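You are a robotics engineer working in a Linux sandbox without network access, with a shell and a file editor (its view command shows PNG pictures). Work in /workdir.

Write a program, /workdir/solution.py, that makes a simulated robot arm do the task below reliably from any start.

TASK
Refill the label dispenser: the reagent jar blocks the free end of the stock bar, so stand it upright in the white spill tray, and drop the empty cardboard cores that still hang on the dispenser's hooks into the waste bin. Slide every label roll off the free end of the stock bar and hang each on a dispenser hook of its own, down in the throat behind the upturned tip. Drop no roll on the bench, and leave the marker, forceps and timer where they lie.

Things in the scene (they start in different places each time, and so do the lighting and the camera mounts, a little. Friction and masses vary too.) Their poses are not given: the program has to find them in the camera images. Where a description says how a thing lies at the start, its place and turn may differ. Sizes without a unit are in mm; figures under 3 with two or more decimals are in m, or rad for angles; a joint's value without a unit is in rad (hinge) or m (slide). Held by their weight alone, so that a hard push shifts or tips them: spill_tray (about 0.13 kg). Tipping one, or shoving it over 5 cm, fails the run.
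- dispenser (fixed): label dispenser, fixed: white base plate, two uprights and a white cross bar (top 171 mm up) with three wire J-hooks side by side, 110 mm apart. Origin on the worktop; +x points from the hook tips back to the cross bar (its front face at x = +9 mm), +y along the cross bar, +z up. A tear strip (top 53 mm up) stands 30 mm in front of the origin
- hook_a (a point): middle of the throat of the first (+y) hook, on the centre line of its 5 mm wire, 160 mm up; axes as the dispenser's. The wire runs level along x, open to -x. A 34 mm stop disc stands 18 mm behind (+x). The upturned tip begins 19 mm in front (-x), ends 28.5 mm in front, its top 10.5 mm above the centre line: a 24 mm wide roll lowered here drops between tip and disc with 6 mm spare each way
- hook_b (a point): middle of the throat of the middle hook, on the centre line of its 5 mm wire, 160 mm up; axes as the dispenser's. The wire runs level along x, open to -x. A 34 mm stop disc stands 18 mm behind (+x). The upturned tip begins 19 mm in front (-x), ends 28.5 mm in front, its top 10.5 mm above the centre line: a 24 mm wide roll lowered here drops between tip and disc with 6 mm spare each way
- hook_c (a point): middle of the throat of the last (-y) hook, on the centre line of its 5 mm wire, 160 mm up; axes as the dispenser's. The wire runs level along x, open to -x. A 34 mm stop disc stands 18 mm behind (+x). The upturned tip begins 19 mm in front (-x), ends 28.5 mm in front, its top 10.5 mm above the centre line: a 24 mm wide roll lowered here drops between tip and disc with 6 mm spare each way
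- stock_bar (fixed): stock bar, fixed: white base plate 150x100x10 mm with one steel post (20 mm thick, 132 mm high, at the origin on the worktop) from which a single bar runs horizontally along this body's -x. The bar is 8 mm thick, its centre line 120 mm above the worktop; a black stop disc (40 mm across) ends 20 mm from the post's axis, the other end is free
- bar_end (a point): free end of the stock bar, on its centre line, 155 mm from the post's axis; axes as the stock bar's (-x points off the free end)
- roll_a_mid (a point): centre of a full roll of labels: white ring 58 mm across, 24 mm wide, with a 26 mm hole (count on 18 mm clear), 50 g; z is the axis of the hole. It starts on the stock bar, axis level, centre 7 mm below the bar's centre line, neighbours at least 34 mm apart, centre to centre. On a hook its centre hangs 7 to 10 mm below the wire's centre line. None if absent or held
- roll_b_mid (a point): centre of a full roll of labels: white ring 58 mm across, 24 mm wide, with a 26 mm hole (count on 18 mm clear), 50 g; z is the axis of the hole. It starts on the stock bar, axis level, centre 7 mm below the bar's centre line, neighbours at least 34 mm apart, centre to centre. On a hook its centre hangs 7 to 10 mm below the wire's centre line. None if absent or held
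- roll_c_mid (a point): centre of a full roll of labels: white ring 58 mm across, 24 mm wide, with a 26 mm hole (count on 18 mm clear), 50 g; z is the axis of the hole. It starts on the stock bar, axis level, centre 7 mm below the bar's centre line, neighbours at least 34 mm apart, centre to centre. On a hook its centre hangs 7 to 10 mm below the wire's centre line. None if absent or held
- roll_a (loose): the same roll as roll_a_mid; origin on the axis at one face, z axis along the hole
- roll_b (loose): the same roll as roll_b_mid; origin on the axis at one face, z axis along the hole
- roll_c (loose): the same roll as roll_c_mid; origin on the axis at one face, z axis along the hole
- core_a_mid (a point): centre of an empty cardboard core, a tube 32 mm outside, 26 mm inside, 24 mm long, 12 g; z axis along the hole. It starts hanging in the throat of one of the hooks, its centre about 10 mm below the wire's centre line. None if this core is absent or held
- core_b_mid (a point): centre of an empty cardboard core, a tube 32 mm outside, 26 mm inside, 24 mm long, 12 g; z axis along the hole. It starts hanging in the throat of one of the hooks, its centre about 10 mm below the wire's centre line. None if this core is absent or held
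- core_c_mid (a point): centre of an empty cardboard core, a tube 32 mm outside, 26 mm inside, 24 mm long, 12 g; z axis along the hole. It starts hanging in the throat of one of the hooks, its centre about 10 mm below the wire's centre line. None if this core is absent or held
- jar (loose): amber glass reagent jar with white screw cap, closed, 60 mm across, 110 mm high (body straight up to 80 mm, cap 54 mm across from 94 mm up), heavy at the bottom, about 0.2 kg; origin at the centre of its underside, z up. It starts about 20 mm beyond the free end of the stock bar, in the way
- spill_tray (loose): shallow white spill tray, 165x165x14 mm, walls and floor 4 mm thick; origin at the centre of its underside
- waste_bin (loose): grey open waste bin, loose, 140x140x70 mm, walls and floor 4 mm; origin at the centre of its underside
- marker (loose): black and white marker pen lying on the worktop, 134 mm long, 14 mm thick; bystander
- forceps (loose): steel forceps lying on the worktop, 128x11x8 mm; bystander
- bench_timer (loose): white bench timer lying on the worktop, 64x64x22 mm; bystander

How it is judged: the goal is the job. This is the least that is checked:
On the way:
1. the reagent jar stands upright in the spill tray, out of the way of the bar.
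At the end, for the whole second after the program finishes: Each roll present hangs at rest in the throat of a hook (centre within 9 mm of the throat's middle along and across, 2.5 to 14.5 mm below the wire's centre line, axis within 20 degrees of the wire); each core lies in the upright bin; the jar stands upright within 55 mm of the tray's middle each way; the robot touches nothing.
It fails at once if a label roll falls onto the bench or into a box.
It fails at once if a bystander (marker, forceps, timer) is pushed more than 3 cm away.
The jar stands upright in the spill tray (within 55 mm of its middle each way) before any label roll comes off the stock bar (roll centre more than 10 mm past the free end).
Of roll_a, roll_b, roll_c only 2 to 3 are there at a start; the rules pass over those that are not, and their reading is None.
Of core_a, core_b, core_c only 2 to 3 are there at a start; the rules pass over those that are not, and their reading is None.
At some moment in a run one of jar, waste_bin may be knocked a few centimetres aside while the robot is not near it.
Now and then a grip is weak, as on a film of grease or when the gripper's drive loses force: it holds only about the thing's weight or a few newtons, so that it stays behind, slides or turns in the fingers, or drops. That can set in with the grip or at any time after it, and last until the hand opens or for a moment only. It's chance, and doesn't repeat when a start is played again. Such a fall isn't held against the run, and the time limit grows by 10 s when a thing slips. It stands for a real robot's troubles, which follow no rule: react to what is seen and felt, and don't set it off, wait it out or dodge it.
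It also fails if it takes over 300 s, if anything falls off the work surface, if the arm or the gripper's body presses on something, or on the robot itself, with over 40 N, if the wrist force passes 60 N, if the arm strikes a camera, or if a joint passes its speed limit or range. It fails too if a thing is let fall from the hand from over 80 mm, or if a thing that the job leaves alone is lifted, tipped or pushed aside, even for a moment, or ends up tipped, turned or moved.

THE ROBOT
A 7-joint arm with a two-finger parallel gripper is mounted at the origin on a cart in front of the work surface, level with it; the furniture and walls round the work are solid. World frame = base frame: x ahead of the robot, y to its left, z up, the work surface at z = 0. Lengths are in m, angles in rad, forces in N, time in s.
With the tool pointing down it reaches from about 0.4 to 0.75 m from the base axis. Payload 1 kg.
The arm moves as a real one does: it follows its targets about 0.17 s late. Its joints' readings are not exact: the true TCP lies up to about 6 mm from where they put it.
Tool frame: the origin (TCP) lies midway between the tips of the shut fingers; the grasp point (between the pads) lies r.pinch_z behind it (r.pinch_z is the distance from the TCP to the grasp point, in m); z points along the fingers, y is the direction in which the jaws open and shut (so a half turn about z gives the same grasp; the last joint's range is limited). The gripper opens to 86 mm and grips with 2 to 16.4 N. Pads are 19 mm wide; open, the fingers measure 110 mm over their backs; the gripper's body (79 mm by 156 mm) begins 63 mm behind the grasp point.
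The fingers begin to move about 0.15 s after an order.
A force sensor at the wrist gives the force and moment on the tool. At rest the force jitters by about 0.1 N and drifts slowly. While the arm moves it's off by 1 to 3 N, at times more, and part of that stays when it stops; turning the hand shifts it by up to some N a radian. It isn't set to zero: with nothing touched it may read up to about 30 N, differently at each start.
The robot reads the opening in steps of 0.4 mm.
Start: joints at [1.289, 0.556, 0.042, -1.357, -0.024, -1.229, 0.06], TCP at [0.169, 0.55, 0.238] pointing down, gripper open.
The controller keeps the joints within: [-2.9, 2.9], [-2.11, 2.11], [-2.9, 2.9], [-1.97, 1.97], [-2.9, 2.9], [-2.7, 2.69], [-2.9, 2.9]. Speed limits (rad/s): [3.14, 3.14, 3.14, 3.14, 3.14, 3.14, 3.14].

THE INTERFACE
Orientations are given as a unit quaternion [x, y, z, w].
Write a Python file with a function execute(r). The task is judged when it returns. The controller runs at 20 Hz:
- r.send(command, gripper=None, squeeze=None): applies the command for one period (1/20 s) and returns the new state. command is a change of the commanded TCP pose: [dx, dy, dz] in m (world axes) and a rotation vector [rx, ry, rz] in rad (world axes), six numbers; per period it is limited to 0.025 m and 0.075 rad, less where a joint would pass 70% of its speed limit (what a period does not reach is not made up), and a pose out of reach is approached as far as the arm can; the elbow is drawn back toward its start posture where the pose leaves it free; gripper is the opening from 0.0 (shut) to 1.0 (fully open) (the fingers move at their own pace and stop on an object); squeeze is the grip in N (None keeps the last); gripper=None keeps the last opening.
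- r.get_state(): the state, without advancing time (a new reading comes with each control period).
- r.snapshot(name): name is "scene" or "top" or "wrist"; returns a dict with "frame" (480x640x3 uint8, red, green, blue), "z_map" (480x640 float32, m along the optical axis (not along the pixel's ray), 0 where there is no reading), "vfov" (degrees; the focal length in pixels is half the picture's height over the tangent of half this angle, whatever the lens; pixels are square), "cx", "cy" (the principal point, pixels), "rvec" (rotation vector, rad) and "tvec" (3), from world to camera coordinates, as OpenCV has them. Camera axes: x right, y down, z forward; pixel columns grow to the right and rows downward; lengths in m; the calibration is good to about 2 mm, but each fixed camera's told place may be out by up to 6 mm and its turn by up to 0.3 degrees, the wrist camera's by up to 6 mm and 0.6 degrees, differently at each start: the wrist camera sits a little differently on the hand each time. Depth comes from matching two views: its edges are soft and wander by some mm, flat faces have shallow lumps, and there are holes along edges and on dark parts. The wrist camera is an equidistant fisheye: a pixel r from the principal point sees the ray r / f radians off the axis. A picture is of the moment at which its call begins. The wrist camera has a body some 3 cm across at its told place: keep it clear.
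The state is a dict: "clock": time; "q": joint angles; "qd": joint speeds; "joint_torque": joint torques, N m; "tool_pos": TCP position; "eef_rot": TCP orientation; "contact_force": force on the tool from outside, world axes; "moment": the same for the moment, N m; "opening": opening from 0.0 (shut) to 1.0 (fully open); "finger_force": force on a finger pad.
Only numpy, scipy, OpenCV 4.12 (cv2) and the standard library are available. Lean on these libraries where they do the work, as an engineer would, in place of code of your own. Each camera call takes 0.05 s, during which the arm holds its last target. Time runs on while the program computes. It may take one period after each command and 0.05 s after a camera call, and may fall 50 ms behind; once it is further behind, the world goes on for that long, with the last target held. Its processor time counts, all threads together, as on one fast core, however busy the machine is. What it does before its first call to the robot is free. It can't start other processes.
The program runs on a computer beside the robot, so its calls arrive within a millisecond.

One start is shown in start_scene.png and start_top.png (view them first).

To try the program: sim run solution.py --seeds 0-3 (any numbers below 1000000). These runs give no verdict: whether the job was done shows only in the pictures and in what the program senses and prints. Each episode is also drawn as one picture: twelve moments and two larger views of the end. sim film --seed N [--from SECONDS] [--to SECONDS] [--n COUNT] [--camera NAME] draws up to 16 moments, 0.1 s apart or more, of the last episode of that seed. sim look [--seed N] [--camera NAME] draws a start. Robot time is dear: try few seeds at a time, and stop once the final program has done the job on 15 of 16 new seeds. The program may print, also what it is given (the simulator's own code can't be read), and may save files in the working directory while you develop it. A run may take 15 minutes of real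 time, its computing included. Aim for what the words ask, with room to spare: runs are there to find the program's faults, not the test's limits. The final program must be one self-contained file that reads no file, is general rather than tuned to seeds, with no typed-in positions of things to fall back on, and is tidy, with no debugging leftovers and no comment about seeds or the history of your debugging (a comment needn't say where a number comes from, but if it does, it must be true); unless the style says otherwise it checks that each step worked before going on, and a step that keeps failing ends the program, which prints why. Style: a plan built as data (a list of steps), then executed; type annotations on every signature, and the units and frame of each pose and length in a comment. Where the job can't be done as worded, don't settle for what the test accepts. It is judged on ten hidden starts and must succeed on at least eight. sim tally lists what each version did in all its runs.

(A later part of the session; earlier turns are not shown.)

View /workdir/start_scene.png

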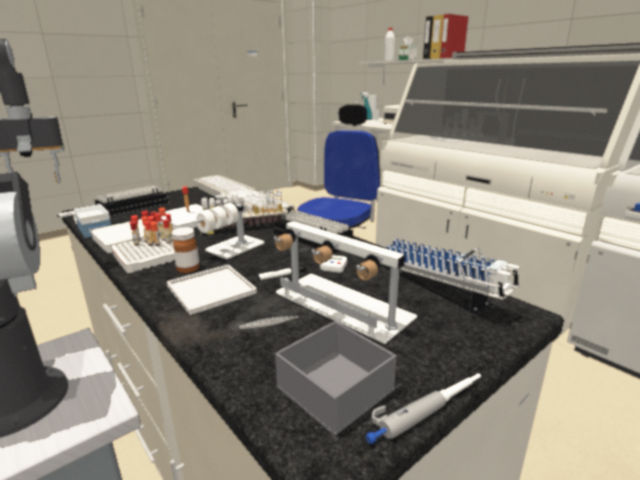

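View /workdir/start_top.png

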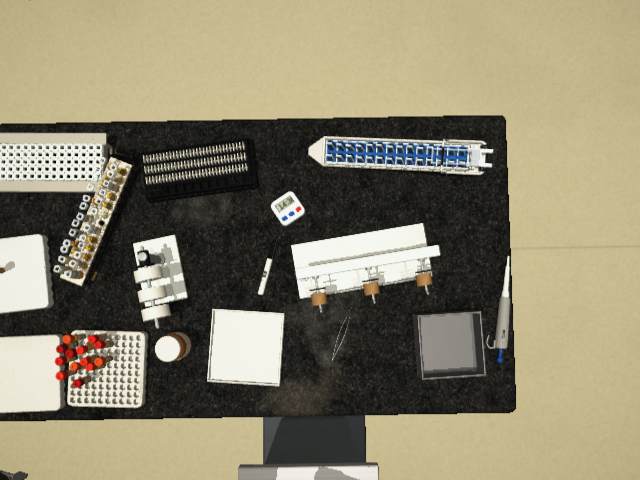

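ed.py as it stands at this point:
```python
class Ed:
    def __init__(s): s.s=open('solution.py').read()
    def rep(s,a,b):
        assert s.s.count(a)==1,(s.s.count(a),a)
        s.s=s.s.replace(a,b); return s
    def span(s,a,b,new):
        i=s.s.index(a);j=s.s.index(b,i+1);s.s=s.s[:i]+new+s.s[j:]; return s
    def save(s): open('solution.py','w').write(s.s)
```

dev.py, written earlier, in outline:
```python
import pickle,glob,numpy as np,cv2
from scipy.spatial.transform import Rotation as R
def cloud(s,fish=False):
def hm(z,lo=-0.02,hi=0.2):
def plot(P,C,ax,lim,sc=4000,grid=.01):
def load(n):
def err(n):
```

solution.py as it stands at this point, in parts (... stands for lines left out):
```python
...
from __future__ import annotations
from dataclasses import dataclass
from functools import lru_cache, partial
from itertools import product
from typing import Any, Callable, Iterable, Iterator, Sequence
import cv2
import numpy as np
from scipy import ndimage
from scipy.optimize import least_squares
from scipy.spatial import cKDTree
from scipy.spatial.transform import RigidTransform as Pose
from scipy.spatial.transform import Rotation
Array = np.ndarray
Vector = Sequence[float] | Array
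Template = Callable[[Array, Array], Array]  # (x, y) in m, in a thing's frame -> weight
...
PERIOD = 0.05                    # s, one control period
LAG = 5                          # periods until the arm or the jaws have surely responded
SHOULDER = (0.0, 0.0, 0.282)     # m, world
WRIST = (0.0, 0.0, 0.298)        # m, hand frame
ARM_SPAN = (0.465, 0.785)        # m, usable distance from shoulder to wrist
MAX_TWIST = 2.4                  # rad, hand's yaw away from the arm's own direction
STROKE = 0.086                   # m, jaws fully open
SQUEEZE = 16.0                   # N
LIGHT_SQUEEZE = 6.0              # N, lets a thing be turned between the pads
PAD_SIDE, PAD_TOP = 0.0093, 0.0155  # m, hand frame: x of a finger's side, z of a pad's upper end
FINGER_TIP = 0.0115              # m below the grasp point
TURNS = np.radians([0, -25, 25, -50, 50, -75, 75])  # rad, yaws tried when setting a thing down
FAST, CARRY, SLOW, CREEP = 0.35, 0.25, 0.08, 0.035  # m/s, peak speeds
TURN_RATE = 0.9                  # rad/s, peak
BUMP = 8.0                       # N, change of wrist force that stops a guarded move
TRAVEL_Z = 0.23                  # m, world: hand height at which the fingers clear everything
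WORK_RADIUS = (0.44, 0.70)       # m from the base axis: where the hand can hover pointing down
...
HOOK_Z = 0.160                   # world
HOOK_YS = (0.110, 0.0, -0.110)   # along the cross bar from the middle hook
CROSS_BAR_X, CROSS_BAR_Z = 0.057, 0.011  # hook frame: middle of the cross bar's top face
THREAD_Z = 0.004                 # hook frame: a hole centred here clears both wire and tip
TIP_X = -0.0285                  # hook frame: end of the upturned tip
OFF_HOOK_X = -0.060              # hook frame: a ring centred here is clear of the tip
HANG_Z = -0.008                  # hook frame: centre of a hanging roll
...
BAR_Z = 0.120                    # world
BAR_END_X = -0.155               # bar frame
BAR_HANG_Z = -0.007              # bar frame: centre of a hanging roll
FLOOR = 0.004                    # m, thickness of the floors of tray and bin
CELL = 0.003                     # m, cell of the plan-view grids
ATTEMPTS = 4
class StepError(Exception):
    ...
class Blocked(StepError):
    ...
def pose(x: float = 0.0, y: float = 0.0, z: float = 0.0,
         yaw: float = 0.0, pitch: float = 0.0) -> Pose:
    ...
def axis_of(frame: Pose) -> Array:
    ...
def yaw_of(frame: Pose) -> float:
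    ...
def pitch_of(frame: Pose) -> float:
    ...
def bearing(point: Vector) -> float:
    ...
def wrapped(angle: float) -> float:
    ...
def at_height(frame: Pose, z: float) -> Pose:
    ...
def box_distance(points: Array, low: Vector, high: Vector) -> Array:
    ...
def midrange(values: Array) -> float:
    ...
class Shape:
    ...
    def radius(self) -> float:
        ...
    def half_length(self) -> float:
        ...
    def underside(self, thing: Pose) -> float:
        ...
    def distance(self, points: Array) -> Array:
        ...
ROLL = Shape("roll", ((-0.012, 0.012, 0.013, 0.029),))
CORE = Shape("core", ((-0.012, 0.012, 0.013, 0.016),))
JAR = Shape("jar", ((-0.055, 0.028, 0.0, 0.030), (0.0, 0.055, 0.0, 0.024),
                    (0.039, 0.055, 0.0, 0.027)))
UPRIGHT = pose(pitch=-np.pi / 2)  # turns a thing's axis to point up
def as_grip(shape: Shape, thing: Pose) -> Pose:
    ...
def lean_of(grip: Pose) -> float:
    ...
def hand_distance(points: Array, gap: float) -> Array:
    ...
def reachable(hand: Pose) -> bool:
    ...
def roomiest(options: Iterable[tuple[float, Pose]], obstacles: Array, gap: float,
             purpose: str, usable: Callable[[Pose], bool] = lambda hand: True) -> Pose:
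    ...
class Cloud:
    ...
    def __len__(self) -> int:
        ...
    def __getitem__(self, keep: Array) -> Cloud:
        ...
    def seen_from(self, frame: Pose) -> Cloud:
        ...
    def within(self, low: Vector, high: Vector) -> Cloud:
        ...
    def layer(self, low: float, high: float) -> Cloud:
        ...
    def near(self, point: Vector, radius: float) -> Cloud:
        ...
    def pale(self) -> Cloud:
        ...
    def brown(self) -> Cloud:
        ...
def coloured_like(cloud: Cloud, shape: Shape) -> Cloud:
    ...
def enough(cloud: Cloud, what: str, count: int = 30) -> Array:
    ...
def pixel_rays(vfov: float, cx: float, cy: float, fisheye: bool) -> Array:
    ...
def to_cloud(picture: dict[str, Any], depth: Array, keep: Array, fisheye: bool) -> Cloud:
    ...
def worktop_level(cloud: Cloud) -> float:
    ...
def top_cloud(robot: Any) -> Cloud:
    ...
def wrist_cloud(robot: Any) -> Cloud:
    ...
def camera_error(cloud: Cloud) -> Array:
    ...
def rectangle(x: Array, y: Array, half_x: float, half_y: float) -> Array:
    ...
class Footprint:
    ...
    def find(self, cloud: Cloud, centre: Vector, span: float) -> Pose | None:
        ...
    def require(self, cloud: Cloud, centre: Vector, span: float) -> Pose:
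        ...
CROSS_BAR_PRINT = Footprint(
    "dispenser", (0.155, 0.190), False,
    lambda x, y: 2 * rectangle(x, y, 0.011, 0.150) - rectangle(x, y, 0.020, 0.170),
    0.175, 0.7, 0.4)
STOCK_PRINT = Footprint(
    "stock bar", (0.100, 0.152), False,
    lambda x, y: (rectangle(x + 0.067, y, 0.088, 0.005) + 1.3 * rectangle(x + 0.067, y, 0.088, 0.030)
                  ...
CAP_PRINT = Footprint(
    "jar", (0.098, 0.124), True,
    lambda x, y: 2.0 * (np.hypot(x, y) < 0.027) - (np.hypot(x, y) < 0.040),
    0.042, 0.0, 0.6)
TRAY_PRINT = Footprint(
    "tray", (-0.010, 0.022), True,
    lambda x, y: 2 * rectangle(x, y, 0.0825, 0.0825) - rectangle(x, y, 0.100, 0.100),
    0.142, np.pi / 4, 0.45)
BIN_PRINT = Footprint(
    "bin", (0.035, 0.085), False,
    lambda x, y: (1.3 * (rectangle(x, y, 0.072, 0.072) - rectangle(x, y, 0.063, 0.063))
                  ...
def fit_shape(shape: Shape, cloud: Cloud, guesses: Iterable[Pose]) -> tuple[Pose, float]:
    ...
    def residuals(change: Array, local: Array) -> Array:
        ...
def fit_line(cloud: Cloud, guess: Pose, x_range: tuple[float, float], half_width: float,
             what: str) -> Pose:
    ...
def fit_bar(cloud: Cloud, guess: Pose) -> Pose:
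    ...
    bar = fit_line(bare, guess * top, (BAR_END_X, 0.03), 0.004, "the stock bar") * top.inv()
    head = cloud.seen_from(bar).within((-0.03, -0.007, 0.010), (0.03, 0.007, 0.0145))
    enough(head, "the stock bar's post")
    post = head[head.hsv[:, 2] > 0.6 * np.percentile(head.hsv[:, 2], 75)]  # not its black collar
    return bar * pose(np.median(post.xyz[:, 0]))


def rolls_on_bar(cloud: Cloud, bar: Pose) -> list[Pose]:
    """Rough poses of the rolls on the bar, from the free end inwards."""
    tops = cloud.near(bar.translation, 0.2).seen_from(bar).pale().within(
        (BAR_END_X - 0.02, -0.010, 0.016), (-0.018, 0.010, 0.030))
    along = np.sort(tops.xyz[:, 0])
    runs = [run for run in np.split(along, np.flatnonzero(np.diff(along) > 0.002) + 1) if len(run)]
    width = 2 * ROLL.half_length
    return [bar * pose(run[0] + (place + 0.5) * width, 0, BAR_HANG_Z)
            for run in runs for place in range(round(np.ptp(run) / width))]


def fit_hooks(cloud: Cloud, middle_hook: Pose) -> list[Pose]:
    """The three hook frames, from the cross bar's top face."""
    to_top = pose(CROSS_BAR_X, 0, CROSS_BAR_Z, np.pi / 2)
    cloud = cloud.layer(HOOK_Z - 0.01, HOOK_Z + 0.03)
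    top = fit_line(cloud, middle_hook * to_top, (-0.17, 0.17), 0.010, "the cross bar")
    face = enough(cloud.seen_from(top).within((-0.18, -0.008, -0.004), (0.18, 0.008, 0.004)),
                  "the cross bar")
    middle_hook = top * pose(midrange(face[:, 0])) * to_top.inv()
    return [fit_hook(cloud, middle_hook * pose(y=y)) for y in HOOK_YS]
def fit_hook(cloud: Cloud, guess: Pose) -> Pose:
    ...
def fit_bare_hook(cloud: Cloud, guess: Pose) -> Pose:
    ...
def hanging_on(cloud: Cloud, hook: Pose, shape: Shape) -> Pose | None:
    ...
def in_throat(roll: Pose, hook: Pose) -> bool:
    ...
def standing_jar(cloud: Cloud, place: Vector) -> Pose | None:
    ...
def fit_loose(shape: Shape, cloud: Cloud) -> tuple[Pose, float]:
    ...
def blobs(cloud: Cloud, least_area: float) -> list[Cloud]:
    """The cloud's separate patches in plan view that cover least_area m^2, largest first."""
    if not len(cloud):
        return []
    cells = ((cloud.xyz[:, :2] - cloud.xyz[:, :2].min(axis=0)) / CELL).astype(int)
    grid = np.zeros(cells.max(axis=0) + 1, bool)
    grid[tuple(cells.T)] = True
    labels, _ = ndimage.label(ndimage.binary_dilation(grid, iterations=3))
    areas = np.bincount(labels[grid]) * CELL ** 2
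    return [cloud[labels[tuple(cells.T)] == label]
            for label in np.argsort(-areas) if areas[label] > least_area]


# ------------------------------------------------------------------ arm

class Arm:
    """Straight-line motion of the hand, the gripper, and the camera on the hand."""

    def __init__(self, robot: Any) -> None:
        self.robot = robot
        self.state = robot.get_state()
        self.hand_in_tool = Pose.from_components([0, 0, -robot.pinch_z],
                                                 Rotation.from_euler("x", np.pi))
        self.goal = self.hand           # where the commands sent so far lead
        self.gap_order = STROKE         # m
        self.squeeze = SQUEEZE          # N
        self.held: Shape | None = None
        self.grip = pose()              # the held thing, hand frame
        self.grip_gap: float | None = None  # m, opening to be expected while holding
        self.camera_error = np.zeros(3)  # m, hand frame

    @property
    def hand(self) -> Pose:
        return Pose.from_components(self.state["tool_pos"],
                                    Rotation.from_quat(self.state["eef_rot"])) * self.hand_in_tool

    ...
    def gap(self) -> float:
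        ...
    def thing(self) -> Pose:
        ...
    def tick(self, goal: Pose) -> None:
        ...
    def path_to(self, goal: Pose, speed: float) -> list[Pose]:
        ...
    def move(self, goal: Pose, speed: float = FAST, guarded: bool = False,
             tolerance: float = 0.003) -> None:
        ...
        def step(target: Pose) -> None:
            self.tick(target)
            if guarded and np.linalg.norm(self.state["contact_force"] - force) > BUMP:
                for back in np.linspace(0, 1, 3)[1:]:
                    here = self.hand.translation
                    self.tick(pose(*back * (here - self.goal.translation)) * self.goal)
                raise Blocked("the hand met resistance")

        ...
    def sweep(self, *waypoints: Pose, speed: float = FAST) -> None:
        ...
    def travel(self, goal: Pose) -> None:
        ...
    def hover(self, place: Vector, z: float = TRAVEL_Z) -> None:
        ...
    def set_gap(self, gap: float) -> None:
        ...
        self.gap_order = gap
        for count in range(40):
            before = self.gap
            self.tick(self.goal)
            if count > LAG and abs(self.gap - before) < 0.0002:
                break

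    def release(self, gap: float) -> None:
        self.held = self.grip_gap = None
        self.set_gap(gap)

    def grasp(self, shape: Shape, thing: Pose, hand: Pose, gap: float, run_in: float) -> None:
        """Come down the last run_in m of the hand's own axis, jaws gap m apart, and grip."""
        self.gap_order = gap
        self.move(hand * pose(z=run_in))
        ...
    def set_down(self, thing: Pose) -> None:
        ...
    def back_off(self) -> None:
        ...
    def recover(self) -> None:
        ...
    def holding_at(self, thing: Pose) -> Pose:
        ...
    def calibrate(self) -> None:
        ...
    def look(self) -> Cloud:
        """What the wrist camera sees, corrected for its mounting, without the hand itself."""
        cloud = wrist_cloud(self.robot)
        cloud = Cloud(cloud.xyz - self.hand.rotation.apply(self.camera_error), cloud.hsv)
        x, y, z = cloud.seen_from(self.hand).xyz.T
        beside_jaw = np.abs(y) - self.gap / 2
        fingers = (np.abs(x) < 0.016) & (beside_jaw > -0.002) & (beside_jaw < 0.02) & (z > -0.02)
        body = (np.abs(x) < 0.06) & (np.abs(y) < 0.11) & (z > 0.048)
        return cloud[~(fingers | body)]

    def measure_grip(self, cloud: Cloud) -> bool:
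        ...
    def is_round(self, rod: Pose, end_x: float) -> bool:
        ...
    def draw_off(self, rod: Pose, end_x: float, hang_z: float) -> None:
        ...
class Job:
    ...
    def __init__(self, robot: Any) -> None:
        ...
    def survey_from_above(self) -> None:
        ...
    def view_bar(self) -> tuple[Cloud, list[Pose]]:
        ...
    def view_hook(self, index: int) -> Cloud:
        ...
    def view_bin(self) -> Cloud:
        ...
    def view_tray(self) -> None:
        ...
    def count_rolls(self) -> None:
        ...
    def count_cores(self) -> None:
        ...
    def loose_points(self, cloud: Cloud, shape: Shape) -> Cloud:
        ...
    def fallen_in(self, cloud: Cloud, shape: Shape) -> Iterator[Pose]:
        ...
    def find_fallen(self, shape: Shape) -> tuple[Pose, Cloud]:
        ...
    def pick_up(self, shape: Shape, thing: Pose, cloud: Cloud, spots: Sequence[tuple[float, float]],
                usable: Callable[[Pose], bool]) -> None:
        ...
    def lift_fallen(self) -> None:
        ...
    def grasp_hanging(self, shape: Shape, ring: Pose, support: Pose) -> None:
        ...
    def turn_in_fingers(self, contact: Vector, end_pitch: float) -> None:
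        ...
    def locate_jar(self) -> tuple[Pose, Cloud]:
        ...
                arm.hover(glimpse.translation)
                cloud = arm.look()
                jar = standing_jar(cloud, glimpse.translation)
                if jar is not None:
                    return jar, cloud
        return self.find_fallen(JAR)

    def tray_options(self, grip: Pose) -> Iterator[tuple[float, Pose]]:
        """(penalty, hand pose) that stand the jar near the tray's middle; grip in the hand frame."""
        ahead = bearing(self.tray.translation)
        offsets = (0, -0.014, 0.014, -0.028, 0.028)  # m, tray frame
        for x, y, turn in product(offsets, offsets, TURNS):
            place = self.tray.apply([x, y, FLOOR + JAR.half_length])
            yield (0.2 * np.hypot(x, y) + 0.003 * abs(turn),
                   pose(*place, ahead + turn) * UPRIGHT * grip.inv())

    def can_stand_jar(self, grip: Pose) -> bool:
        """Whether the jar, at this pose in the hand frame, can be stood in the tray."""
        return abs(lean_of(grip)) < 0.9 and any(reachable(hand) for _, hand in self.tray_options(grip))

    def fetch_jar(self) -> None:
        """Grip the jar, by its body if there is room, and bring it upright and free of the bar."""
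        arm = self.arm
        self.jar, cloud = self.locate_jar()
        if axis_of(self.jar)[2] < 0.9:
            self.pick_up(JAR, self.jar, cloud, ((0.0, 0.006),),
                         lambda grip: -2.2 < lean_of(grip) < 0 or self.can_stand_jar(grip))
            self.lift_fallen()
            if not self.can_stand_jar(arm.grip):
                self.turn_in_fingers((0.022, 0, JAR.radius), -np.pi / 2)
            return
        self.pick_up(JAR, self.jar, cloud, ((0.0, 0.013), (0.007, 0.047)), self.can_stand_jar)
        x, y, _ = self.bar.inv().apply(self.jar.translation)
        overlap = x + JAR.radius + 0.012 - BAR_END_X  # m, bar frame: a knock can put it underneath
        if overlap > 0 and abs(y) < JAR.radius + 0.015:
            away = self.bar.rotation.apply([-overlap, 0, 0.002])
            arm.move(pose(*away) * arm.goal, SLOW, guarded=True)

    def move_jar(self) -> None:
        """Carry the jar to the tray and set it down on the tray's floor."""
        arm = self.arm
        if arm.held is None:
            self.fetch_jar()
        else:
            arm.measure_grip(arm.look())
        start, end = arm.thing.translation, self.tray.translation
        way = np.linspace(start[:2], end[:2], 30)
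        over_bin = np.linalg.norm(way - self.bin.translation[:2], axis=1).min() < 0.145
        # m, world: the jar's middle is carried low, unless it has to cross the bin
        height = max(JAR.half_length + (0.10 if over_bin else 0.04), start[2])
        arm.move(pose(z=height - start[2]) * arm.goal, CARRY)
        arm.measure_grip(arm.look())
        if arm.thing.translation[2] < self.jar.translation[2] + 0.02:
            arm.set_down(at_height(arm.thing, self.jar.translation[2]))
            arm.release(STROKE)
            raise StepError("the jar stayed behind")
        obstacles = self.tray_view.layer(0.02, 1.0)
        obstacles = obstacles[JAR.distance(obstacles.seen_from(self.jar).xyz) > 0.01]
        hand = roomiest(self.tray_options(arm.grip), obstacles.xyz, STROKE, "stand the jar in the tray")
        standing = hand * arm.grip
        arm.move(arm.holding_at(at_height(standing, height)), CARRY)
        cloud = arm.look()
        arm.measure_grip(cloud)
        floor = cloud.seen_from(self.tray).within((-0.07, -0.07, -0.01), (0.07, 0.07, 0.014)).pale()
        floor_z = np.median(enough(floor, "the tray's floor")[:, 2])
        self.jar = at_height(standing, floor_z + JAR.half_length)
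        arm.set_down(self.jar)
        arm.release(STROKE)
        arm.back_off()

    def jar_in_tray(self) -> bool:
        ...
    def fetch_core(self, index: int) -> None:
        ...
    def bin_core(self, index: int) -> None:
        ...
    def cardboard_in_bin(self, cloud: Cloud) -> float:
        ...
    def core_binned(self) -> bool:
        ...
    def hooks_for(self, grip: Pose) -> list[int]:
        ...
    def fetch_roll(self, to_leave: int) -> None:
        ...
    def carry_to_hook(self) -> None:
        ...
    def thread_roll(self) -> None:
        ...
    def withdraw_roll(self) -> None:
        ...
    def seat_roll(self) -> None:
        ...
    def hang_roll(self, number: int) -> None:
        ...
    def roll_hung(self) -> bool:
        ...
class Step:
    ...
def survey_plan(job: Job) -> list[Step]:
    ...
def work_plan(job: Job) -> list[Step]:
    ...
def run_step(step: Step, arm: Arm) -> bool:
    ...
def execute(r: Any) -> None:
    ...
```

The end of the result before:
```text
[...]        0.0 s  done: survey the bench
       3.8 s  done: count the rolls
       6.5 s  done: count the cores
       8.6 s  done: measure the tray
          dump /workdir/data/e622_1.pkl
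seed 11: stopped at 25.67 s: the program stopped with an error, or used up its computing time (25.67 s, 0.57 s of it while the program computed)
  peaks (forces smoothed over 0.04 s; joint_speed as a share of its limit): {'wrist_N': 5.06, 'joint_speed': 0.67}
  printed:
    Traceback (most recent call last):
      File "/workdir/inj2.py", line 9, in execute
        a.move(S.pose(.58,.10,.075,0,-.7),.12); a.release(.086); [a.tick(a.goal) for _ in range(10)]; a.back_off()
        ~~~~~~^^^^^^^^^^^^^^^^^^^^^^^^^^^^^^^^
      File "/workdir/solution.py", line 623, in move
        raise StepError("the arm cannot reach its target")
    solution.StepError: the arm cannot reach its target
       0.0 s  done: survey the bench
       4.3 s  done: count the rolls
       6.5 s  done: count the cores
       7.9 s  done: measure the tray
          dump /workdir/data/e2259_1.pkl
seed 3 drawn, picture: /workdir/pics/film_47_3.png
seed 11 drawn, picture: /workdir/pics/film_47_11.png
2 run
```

```bash
cd /workdir; grep -o "def [a-z_]*" solution.py | sort | uniq -d; cat > inj2.py <<'E'
import sys; sys.path.insert(0,'/workdir')
import solution as S, dbg, numpy as np
def execute(r):
    dbg.patch(r); j=S.Job(r); a=j.arm
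    for st in S.survey_plan(j): S.run_step(st,a)
    j.fetch_jar(); a.move(S.pose(z=.15)*a.goal); a.hover((.62,.02))
    a.set_down(S.pose(.62,.02,.056)*S.UPRIGHT); a.release(.086); a.back_off(); a.gap_order=0
    a.travel(S.pose(.675,.02,.23)); a.move(S.pose(.675,.02,.11)); a.move(S.pose(.585,.02,.11),.08); a.move(S.pose(.585,.02,.23))
    j.jar=S.pose(.62,.02,.056)*S.UPRIGHT
    S.run_step(S.work_plan(j)[0],a)
E
sim run inj2.py --seeds 3 | grep -v "card"
```

```text
def __init__
seed 3: ran (39.76 s, 1.11 s of it while the program computed)
  peaks (forces smoothed over 0.04 s; joint_speed as a share of its limit): {'wrist_N': 7.17, 'joint_speed': 0.29}
  printed:
       0.0 s  done: survey the bench
       3.8 s  done: count the rolls
       6.5 s  done: count the cores
       8.7 s  done: measure the tray
          t=32.8 grip jar [0.4, 0.3, -13.0, -0.0, -90.4] gap 59.6 F 16.0 
          t=34.5 grip jar [0.5, 0.2, -13.0, -0.0, -90.6] gap 59.6 F 16.0 
          tray [417.5, 84.5, 0.0, 5.3, -0.0] jar [27.9, -1.0, 59.0] [-0.003 -0.009  1.   ] True
      38.3 s  done: stand the jar in the tray
seed 3 drawn, picture: /workdir/pics/film_48_3.png
1 run
```

```bash
cd /workdir; python3 - <<'E'
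from ed import Ed
e=Ed()
e.span("    def tray_options(","    def fetch_jar(",'''    def tray_options(self, grip: Pose, leeway: float) -> Iterator[tuple[float, Pose]]:
        """(penalty, hand pose) that stand the jar within leeway m of the tray's middle each way.

        grip is the jar's pose in the hand frame.
        """
        ahead = bearing(self.tray.translation)
        offsets = leeway * np.array([0, -0.5, 0.5, -1, 1])  # m, tray frame
        for x, y, turn in product(offsets, offsets, TURNS):
            place = self.tray.apply([x, y, FLOOR + JAR.half_length])
            yield (0.2 * np.hypot(x, y) + 0.003 * abs(turn),
                   pose(*place, ahead + turn) * UPRIGHT * grip.inv())

    def can_stand_jar(self, grip: Pose) -> bool:
        """Whether the jar, at this pose in the hand frame, can be stood in the tray's middle."""
        return abs(lean_of(grip)) < 0.9 and any(
            reachable(hand) for _, hand in self.tray_options(grip, 0.012))

''')
e.rep('''roomiest(self.tray_options(arm.grip), obstacles.xyz, STROKE, "stand the jar in the tray")''','''roomiest(self.tray_options(arm.grip, 0.028), obstacles.xyz, STROKE,
                        "stand the jar in the tray")''')
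e.save()
E
cat > inj2.py <<'E'
import sys; sys.path.insert(0,'/workdir')
import solution as S, dbg, numpy as np
def execute(r):
    dbg.patch(r); j=S.Job(r); a=j.arm
    for st in S.survey_plan(j): S.run_step(st,a)
    jar,c=j.locate_jar(); j.pick_up(S.JAR,jar,c,((0,.013),),lambda g:S.lean_of(g)<-.5)
    a.move(S.pose(z=.15)*a.goal); a.hover((.6,.0))
    a.move(a.holding_at(S.pose(.6,.0,.068,0,-np.pi/2-.9)),.12); a.release(.086); [a.tick(a.goal) for _ in range(10)]; a.back_off()
    j.jar=S.pose(.6,.0,.056)*S.UPRIGHT
    S.run_step(S.work_plan(j)[0],a)
E
sim run inj2.py --seeds 3 | grep -v "card"
```

```text
seed 3: ran (62.93 s, 1.72 s of it while the program computed)
  peaks (forces smoothed over 0.04 s; joint_speed as a share of its limit): {'wrist_N': 9.08, 'joint_speed': 0.38}
  printed:
       0.0 s  done: survey the bench
       3.9 s  done: count the rolls
       6.7 s  done: count the cores
       8.9 s  done: measure the tray
          t=47.04 force 6.0 gap 59.6
          t=50.54 force 16.0 gap 59.6
          t=52.7 grip jar [7.3, 0.3, -10.1, -0.0, -98.9] gap 59.6 F 16.0 SLIP
          t=53.1 grip jar [7.3, 0.4, -10.2, -0.0, -98.9] gap 59.6 F 16.0 
          t=56.0 grip jar [7.4, 0.2, -10.1, -0.0, -98.8] gap 59.6 F 16.0 
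          tray [411.5, 84.5, 0.0, 2.6, -0.0] jar [6.6, 0.7, 58.9] [-0.002 -0.003  1.   ] True
      61.4 s  done: stand the jar in the tray
seed 3 drawn, picture: /workdir/pics/film_49_3.png
1 run
```

```bash
cd /workdir; python3 - <<'E'
from ed import Ed
e=Ed()
e.rep('''-> list[Pose]:
        start = self.goal
''','''-> list[Pose]:
        """One hand pose a period along a straight, smoothly timed line; speed is the peak, m/s."""
        start = self.goal
''')
e.rep('''                for back in np.linspace(0, 1, 3)[1:]:
                    here = self.hand.translation
                    self.tick(pose(*back * (here - self.goal.translation)) * self.goal)
''','''                for share in (0.5, 1.0):  # take back the lead that the command has on the arm
                    lead = self.goal.translation - self.hand.translation
                    self.tick(pose(*(-share * lead)) * self.goal)
''')
e.rep('''    def release(self, gap: float) -> None:
''','''    def release(self, gap: float) -> None:
        """Let go, opening the jaws to gap m."""
''')
e.rep("x, y, z = cloud.seen_from(self.hand).xyz.T\n        beside","x, y, z = cloud.seen_from(self.hand).xyz.T  # m, hand frame\n        beside")
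e.rep("self.goal = self.hand           # where the commands sent so far lead","self.goal = self.hand           # world; where the commands sent so far lead")
e.rep("    def hand(self) -> Pose:\n",'    def hand(self) -> Pose:\n        """The hand\'s world pose, as the joints report it."""\n')
e.save()
E
grep -n -i "seed\|debug\|TODO" solution.py; md5sum solution.py; sim run solution.py --seeds 200-207 > out1.txt; grep -v "done: \|printed\|drawn" out1.txt
```

```text
426cf4e16d75cb8aa53c15c22faa72dc  solution.py
seed 200: ran (107.92 s, 1.93 s of it while the program computed)
  peaks (forces smoothed over 0.04 s; joint_speed as a share of its limit): {'wrist_N': 3.99, 'joint_speed': 0.26}
    Finished: the dispenser is refilled.
seed 201: ran (95.76 s, 4.71 s of it while the program computed)
  peaks (forces smoothed over 0.04 s; joint_speed as a share of its limit): {'wrist_N': 4.4, 'joint_speed': 0.25}
    Finished: the dispenser is refilled.
seed 202: ran (94.18 s, 2.28 s of it while the program computed)
  peaks (forces smoothed over 0.04 s; joint_speed as a share of its limit): {'wrist_N': 3.73, 'joint_speed': 0.24}
    Finished: the dispenser is refilled.
seed 203: ran (145.58 s, 4.68 s of it while the program computed)
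  peaks (forces smoothed over 0.04 s; joint_speed as a share of its limit): {'wrist_N': 4.29, 'joint_speed': 0.31}
      38.2 s  trouble in 'bin the core from hook a': the grip on the core was not firm
    Finished: the dispenser is refilled.
seed 204: ran (102.92 s, 2.08 s of it while the program computed)
  peaks (forces smoothed over 0.04 s; joint_speed as a share of its limit): {'wrist_N': 3.94, 'joint_speed': 0.28}
    Finished: the dispenser is refilled.
seed 205: ran (115.26 s, 5.51 s of it while the program computed)
  peaks (forces smoothed over 0.04 s; joint_speed as a share of its limit): {'wrist_N': 4.34, 'joint_speed': 0.35}
      18.0 s  trouble in 'stand the jar in the tray': the jaws closed to 0 mm, not on the jar
    Finished: the dispenser is refilled.
seed 206: ran (104.97 s, 3.32 s of it while the program computed)
  peaks (forces smoothed over 0.04 s; joint_speed as a share of its limit): {'wrist_N': 4.02, 'joint_speed': 0.34}
      64.6 s  trouble in 'bin the core from hook c': the check afterwards failed
      76.2 s  trouble in 'bin the core from hook c': cannot find the fallen core
      89.9 s  trouble in 'bin the core from hook c': cannot find the fallen core
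     103.6 s  trouble in 'bin the core from hook c': cannot find the fallen core
    Stopped: 'bin the core from hook c' failed 4 times, for the reasons above.
seed 207: ran (134.08 s, 1.98 s of it while the program computed)
  peaks (forces smoothed over 0.04 s; joint_speed as a share of its limit): {'wrist_N': 9.81, 'joint_speed': 0.25}
      46.6 s  trouble in 'bin the core from hook b': the grip on the core was not firm
      71.7 s  trouble in 'hang roll 1 of 3': the grip on the roll was not firm
    Finished: the dispenser is refilled.
8 run
```

```bash
cd /workdir; grep drawn out1.txt; sim film --seed 206 --from 59.5 --to 65 --n 12 --camera wrist; sim film --seed 205 --from 10 --to 19 --n 12 --camera top
```

```text
seed 200 drawn, picture: /workdir/pics/film_57_200.png
seed 201 drawn, picture: /workdir/pics/film_57_201.png
seed 202 drawn, picture: /workdir/pics/film_57_202.png
seed 203 drawn, picture: /workdir/pics/film_57_203.png
seed 204 drawn, picture: /workdir/pics/film_57_204.png
seed 205 drawn, picture: /workdir/pics/film_57_205.png
seed 206 drawn, picture: /workdir/pics/film_57_206.png
seed 207 drawn, picture: /workdir/pics/film_57_207.png
picture: /workdir/pics/part_4_206.png
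picture: /workdir/pics/part_5_205.png
```

View /workdir/pics/part_4_206.png

View /workdir/pics/part_5_205.png

View /workdir/pics/film_57_206.png

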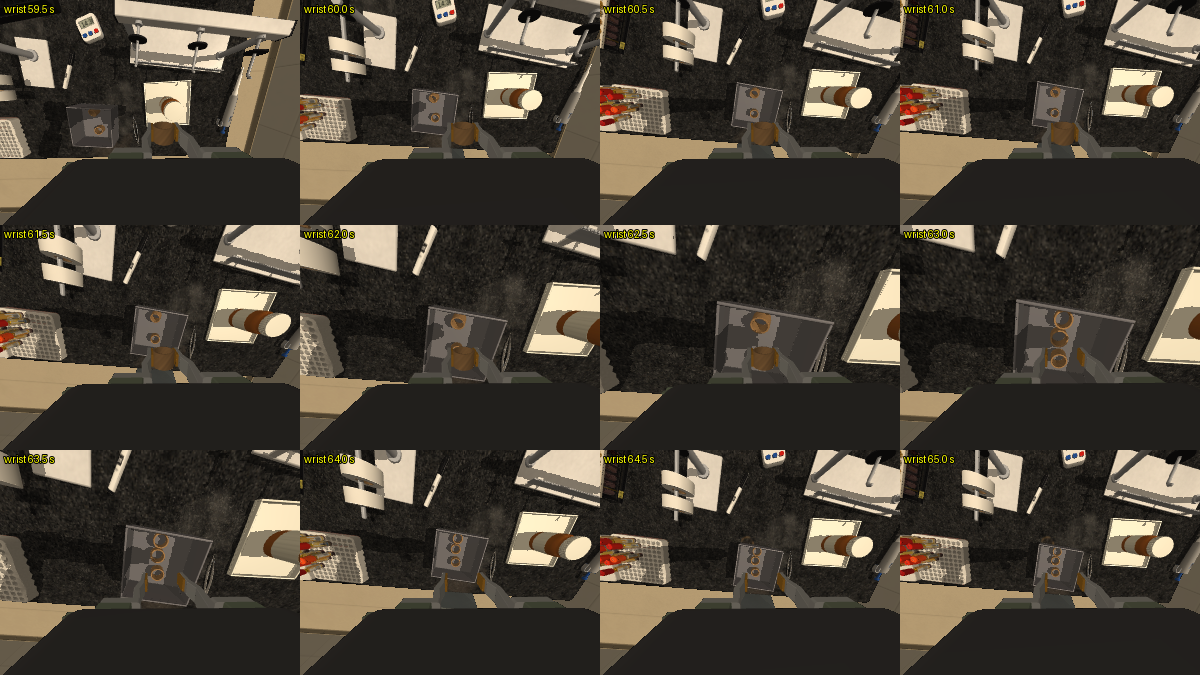

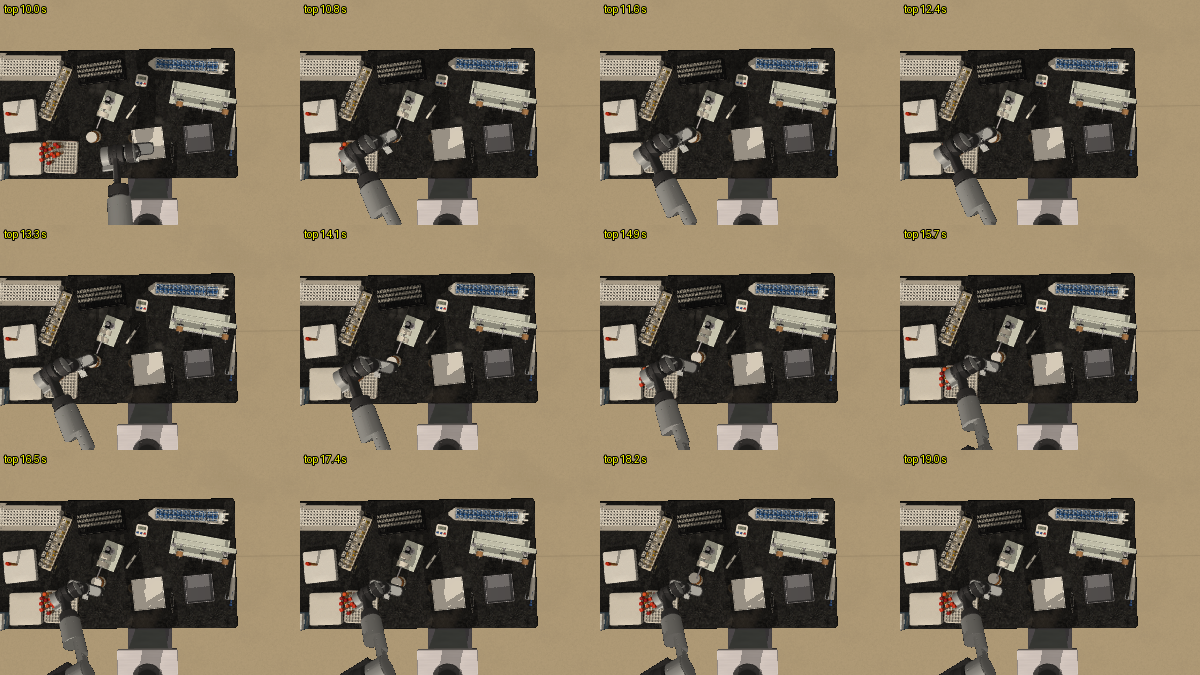

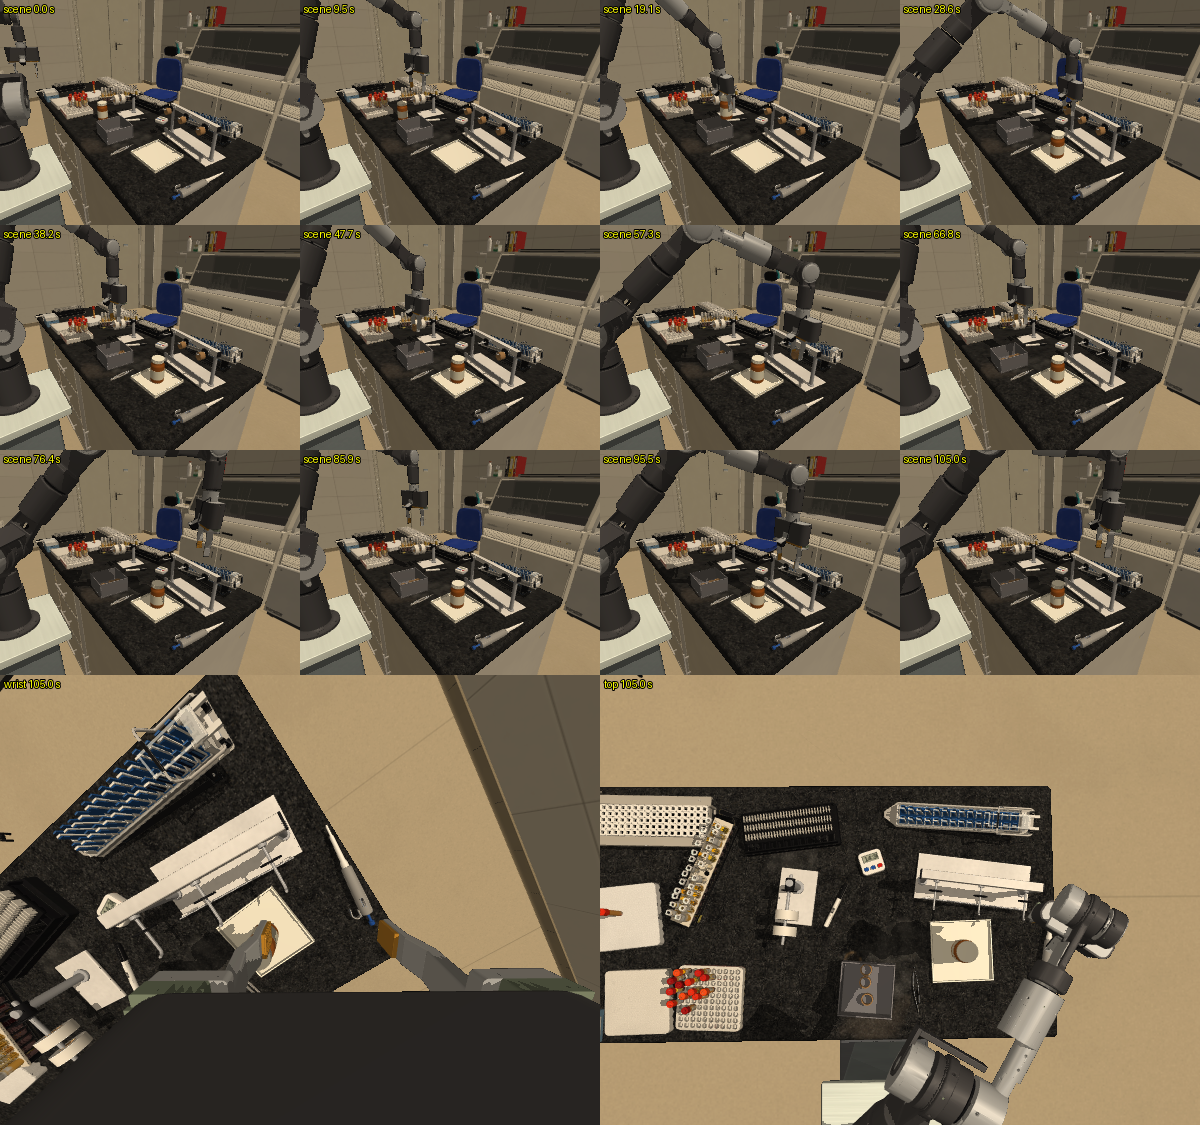

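```bash
cd /workdir; cat > inj2.py <<'E'
import sys; sys.path.insert(0,'/workdir')
import solution as S, pickle, numpy as np
def execute(r):
    j=S.Job(r); a=j.arm; cb=S.Job.cardboard_in_bin; n=[0]
    def card(self,c):
        v=cb(self,c);k=c.seen_from(self.bin).within((-.09,-.09,-.02),(.09,.09,.25));n[0]+=1
        pickle.dump((k.xyz,k.hsv),open(f'/workdir/data/bin{n[0]}.pkl','wb'));print(v*1e6,a.held);return v
    S.Job.cardboard_in_bin=card; S.ATTEMPTS=2
    for st in S.survey_plan(j): S.run_step(st,a)
    for st in S.work_plan(j)[1:4]:
        S.run_step(S.Step(st.name,st.action),a); st.check()
E
sim run inj2.py --seeds 206; python3 -c "
from dev import *; import solution as S
r1=[];r2=[]
for i in range(1,7):
    c=S.Cloud(*pickle.load(open(f'data/bin{i}.pkl','rb')));k=c.brown().layer(-1,.11);c=c.layer(-1,.06)
    r1.append(np.vstack([plot(c.xyz,rgb(c),(0,1),((-.075,.075),(-.075,.075)),2200,.05),plot(k.xyz,rgb(k),(0,1),((-.075,.075),(-.075,.075)),2200,.05),plot(k.xyz,rgb(k),(0,2),((-.075,.075),(-.01,.11)),2200,.05)]))
cv2.imwrite('m.png',np.hstack(r1))"
```

View /workdir/m.png

```text
seed 206: ran (48.8 s, 1.45 s of it while the program computed)
  peaks (forces smoothed over 0.04 s; joint_speed as a share of its limit): {'wrist_N': 1.78, 'joint_speed': 0.24}
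  printed:
       0.0 s  done: survey the bench
       3.9 s  done: count the rolls
       6.5 s  done: count the cores
       8.0 s  done: measure the tray
    0.0 Shape(name='core', rings=((-0.012, 0.012, 0.013, 0.016),))
      19.6 s  done: bin the core from hook a
    25.802675193915494 None
    25.31715277376646 Shape(name='core', rings=((-0.012, 0.012, 0.013, 0.016),))
      32.4 s  done: bin the core from hook b
    52.5960405397992 None
    53.81331246715673 Shape(name='core', rings=((-0.012, 0.012, 0.013, 0.016),))
      46.5 s  done: bin the core from hook c
    64.12520236271932 None
seed 206 drawn, picture: /workdir/pics/film_58_206.png
1 run
Traceback (most recent call last):
  File "<string>", line 6, in <module>
    r1.append(np.vstack([plot(c.xyz,rgb(c),(0,1),((-.075,.075),(-.075,.075)),2200,.05),plot(k.xyz,rgb(k),(0,1),((-.075,.075),(-.075,.075)),2200,.05),plot(k.xyz,rgb(k),(0,2),((-.075,.075),(-.01,.11)),2200,.05)]))
                                                                                                  ~~~^^^
  File "/workdir/dev.py", line 29, in rgb
    def rgb(c): return cv2.cvtColor(c.hsv[None],cv2.COLOR_HSV2RGB)[0]
                       ~~~~~~~~~~~~^^^^^^^^^^^^^^^^^^^^^^^^^^^^^^^
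cv2.error: OpenCV(4.12.0) /io/opencv/modules/imgproc/src/color.cpp:199: error: (-215:Assertion failed) !_src.empty() in function 'cvtColor'
```

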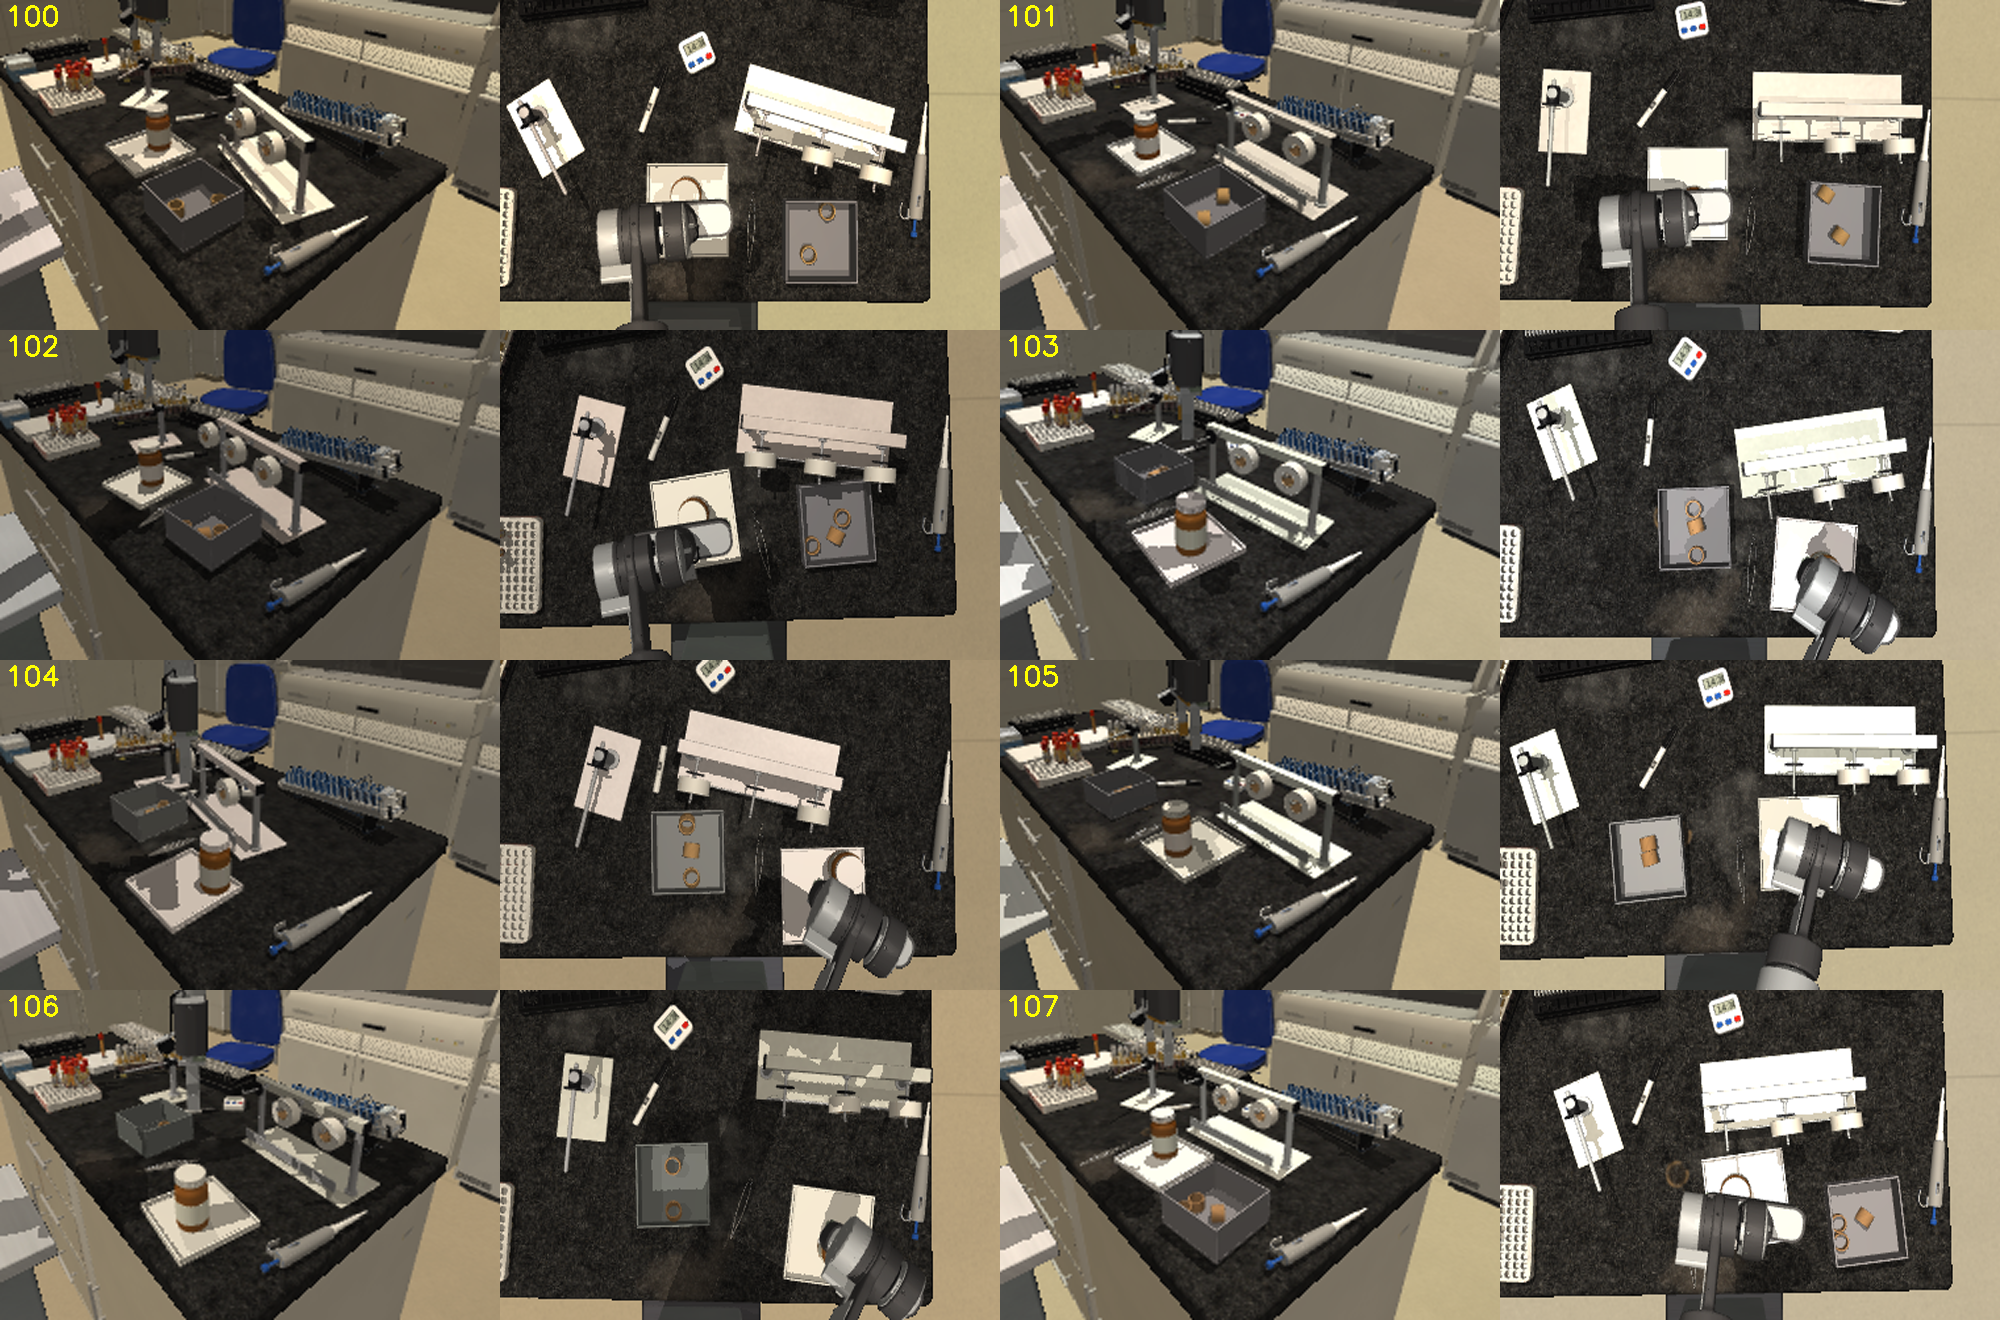

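```bash
cd /workdir; python3 -c "
from dev import *; import solution as S
r1=[]
for i in range(2,7):
    c=S.Cloud(*pickle.load(open(f'data/bin{i}.pkl','rb')));k=c.brown().layer(-1,.11);c=c.layer(-1,.06)
    r1.append(np.vstack([plot(c.xyz,rgb(c),(0,1),((-.075,.075),(-.075,.075)),2200,.05),plot(k.xyz,rgb(k),(0,1),((-.075,.075),(-.075,.075)),2200,.05),plot(k.xyz,rgb(k),(0,2),((-.075,.075),(-.01,.11)),2200,.05)]))
cv2.imwrite('m.png',np.hstack(r1))"
```

View /workdir/m.png

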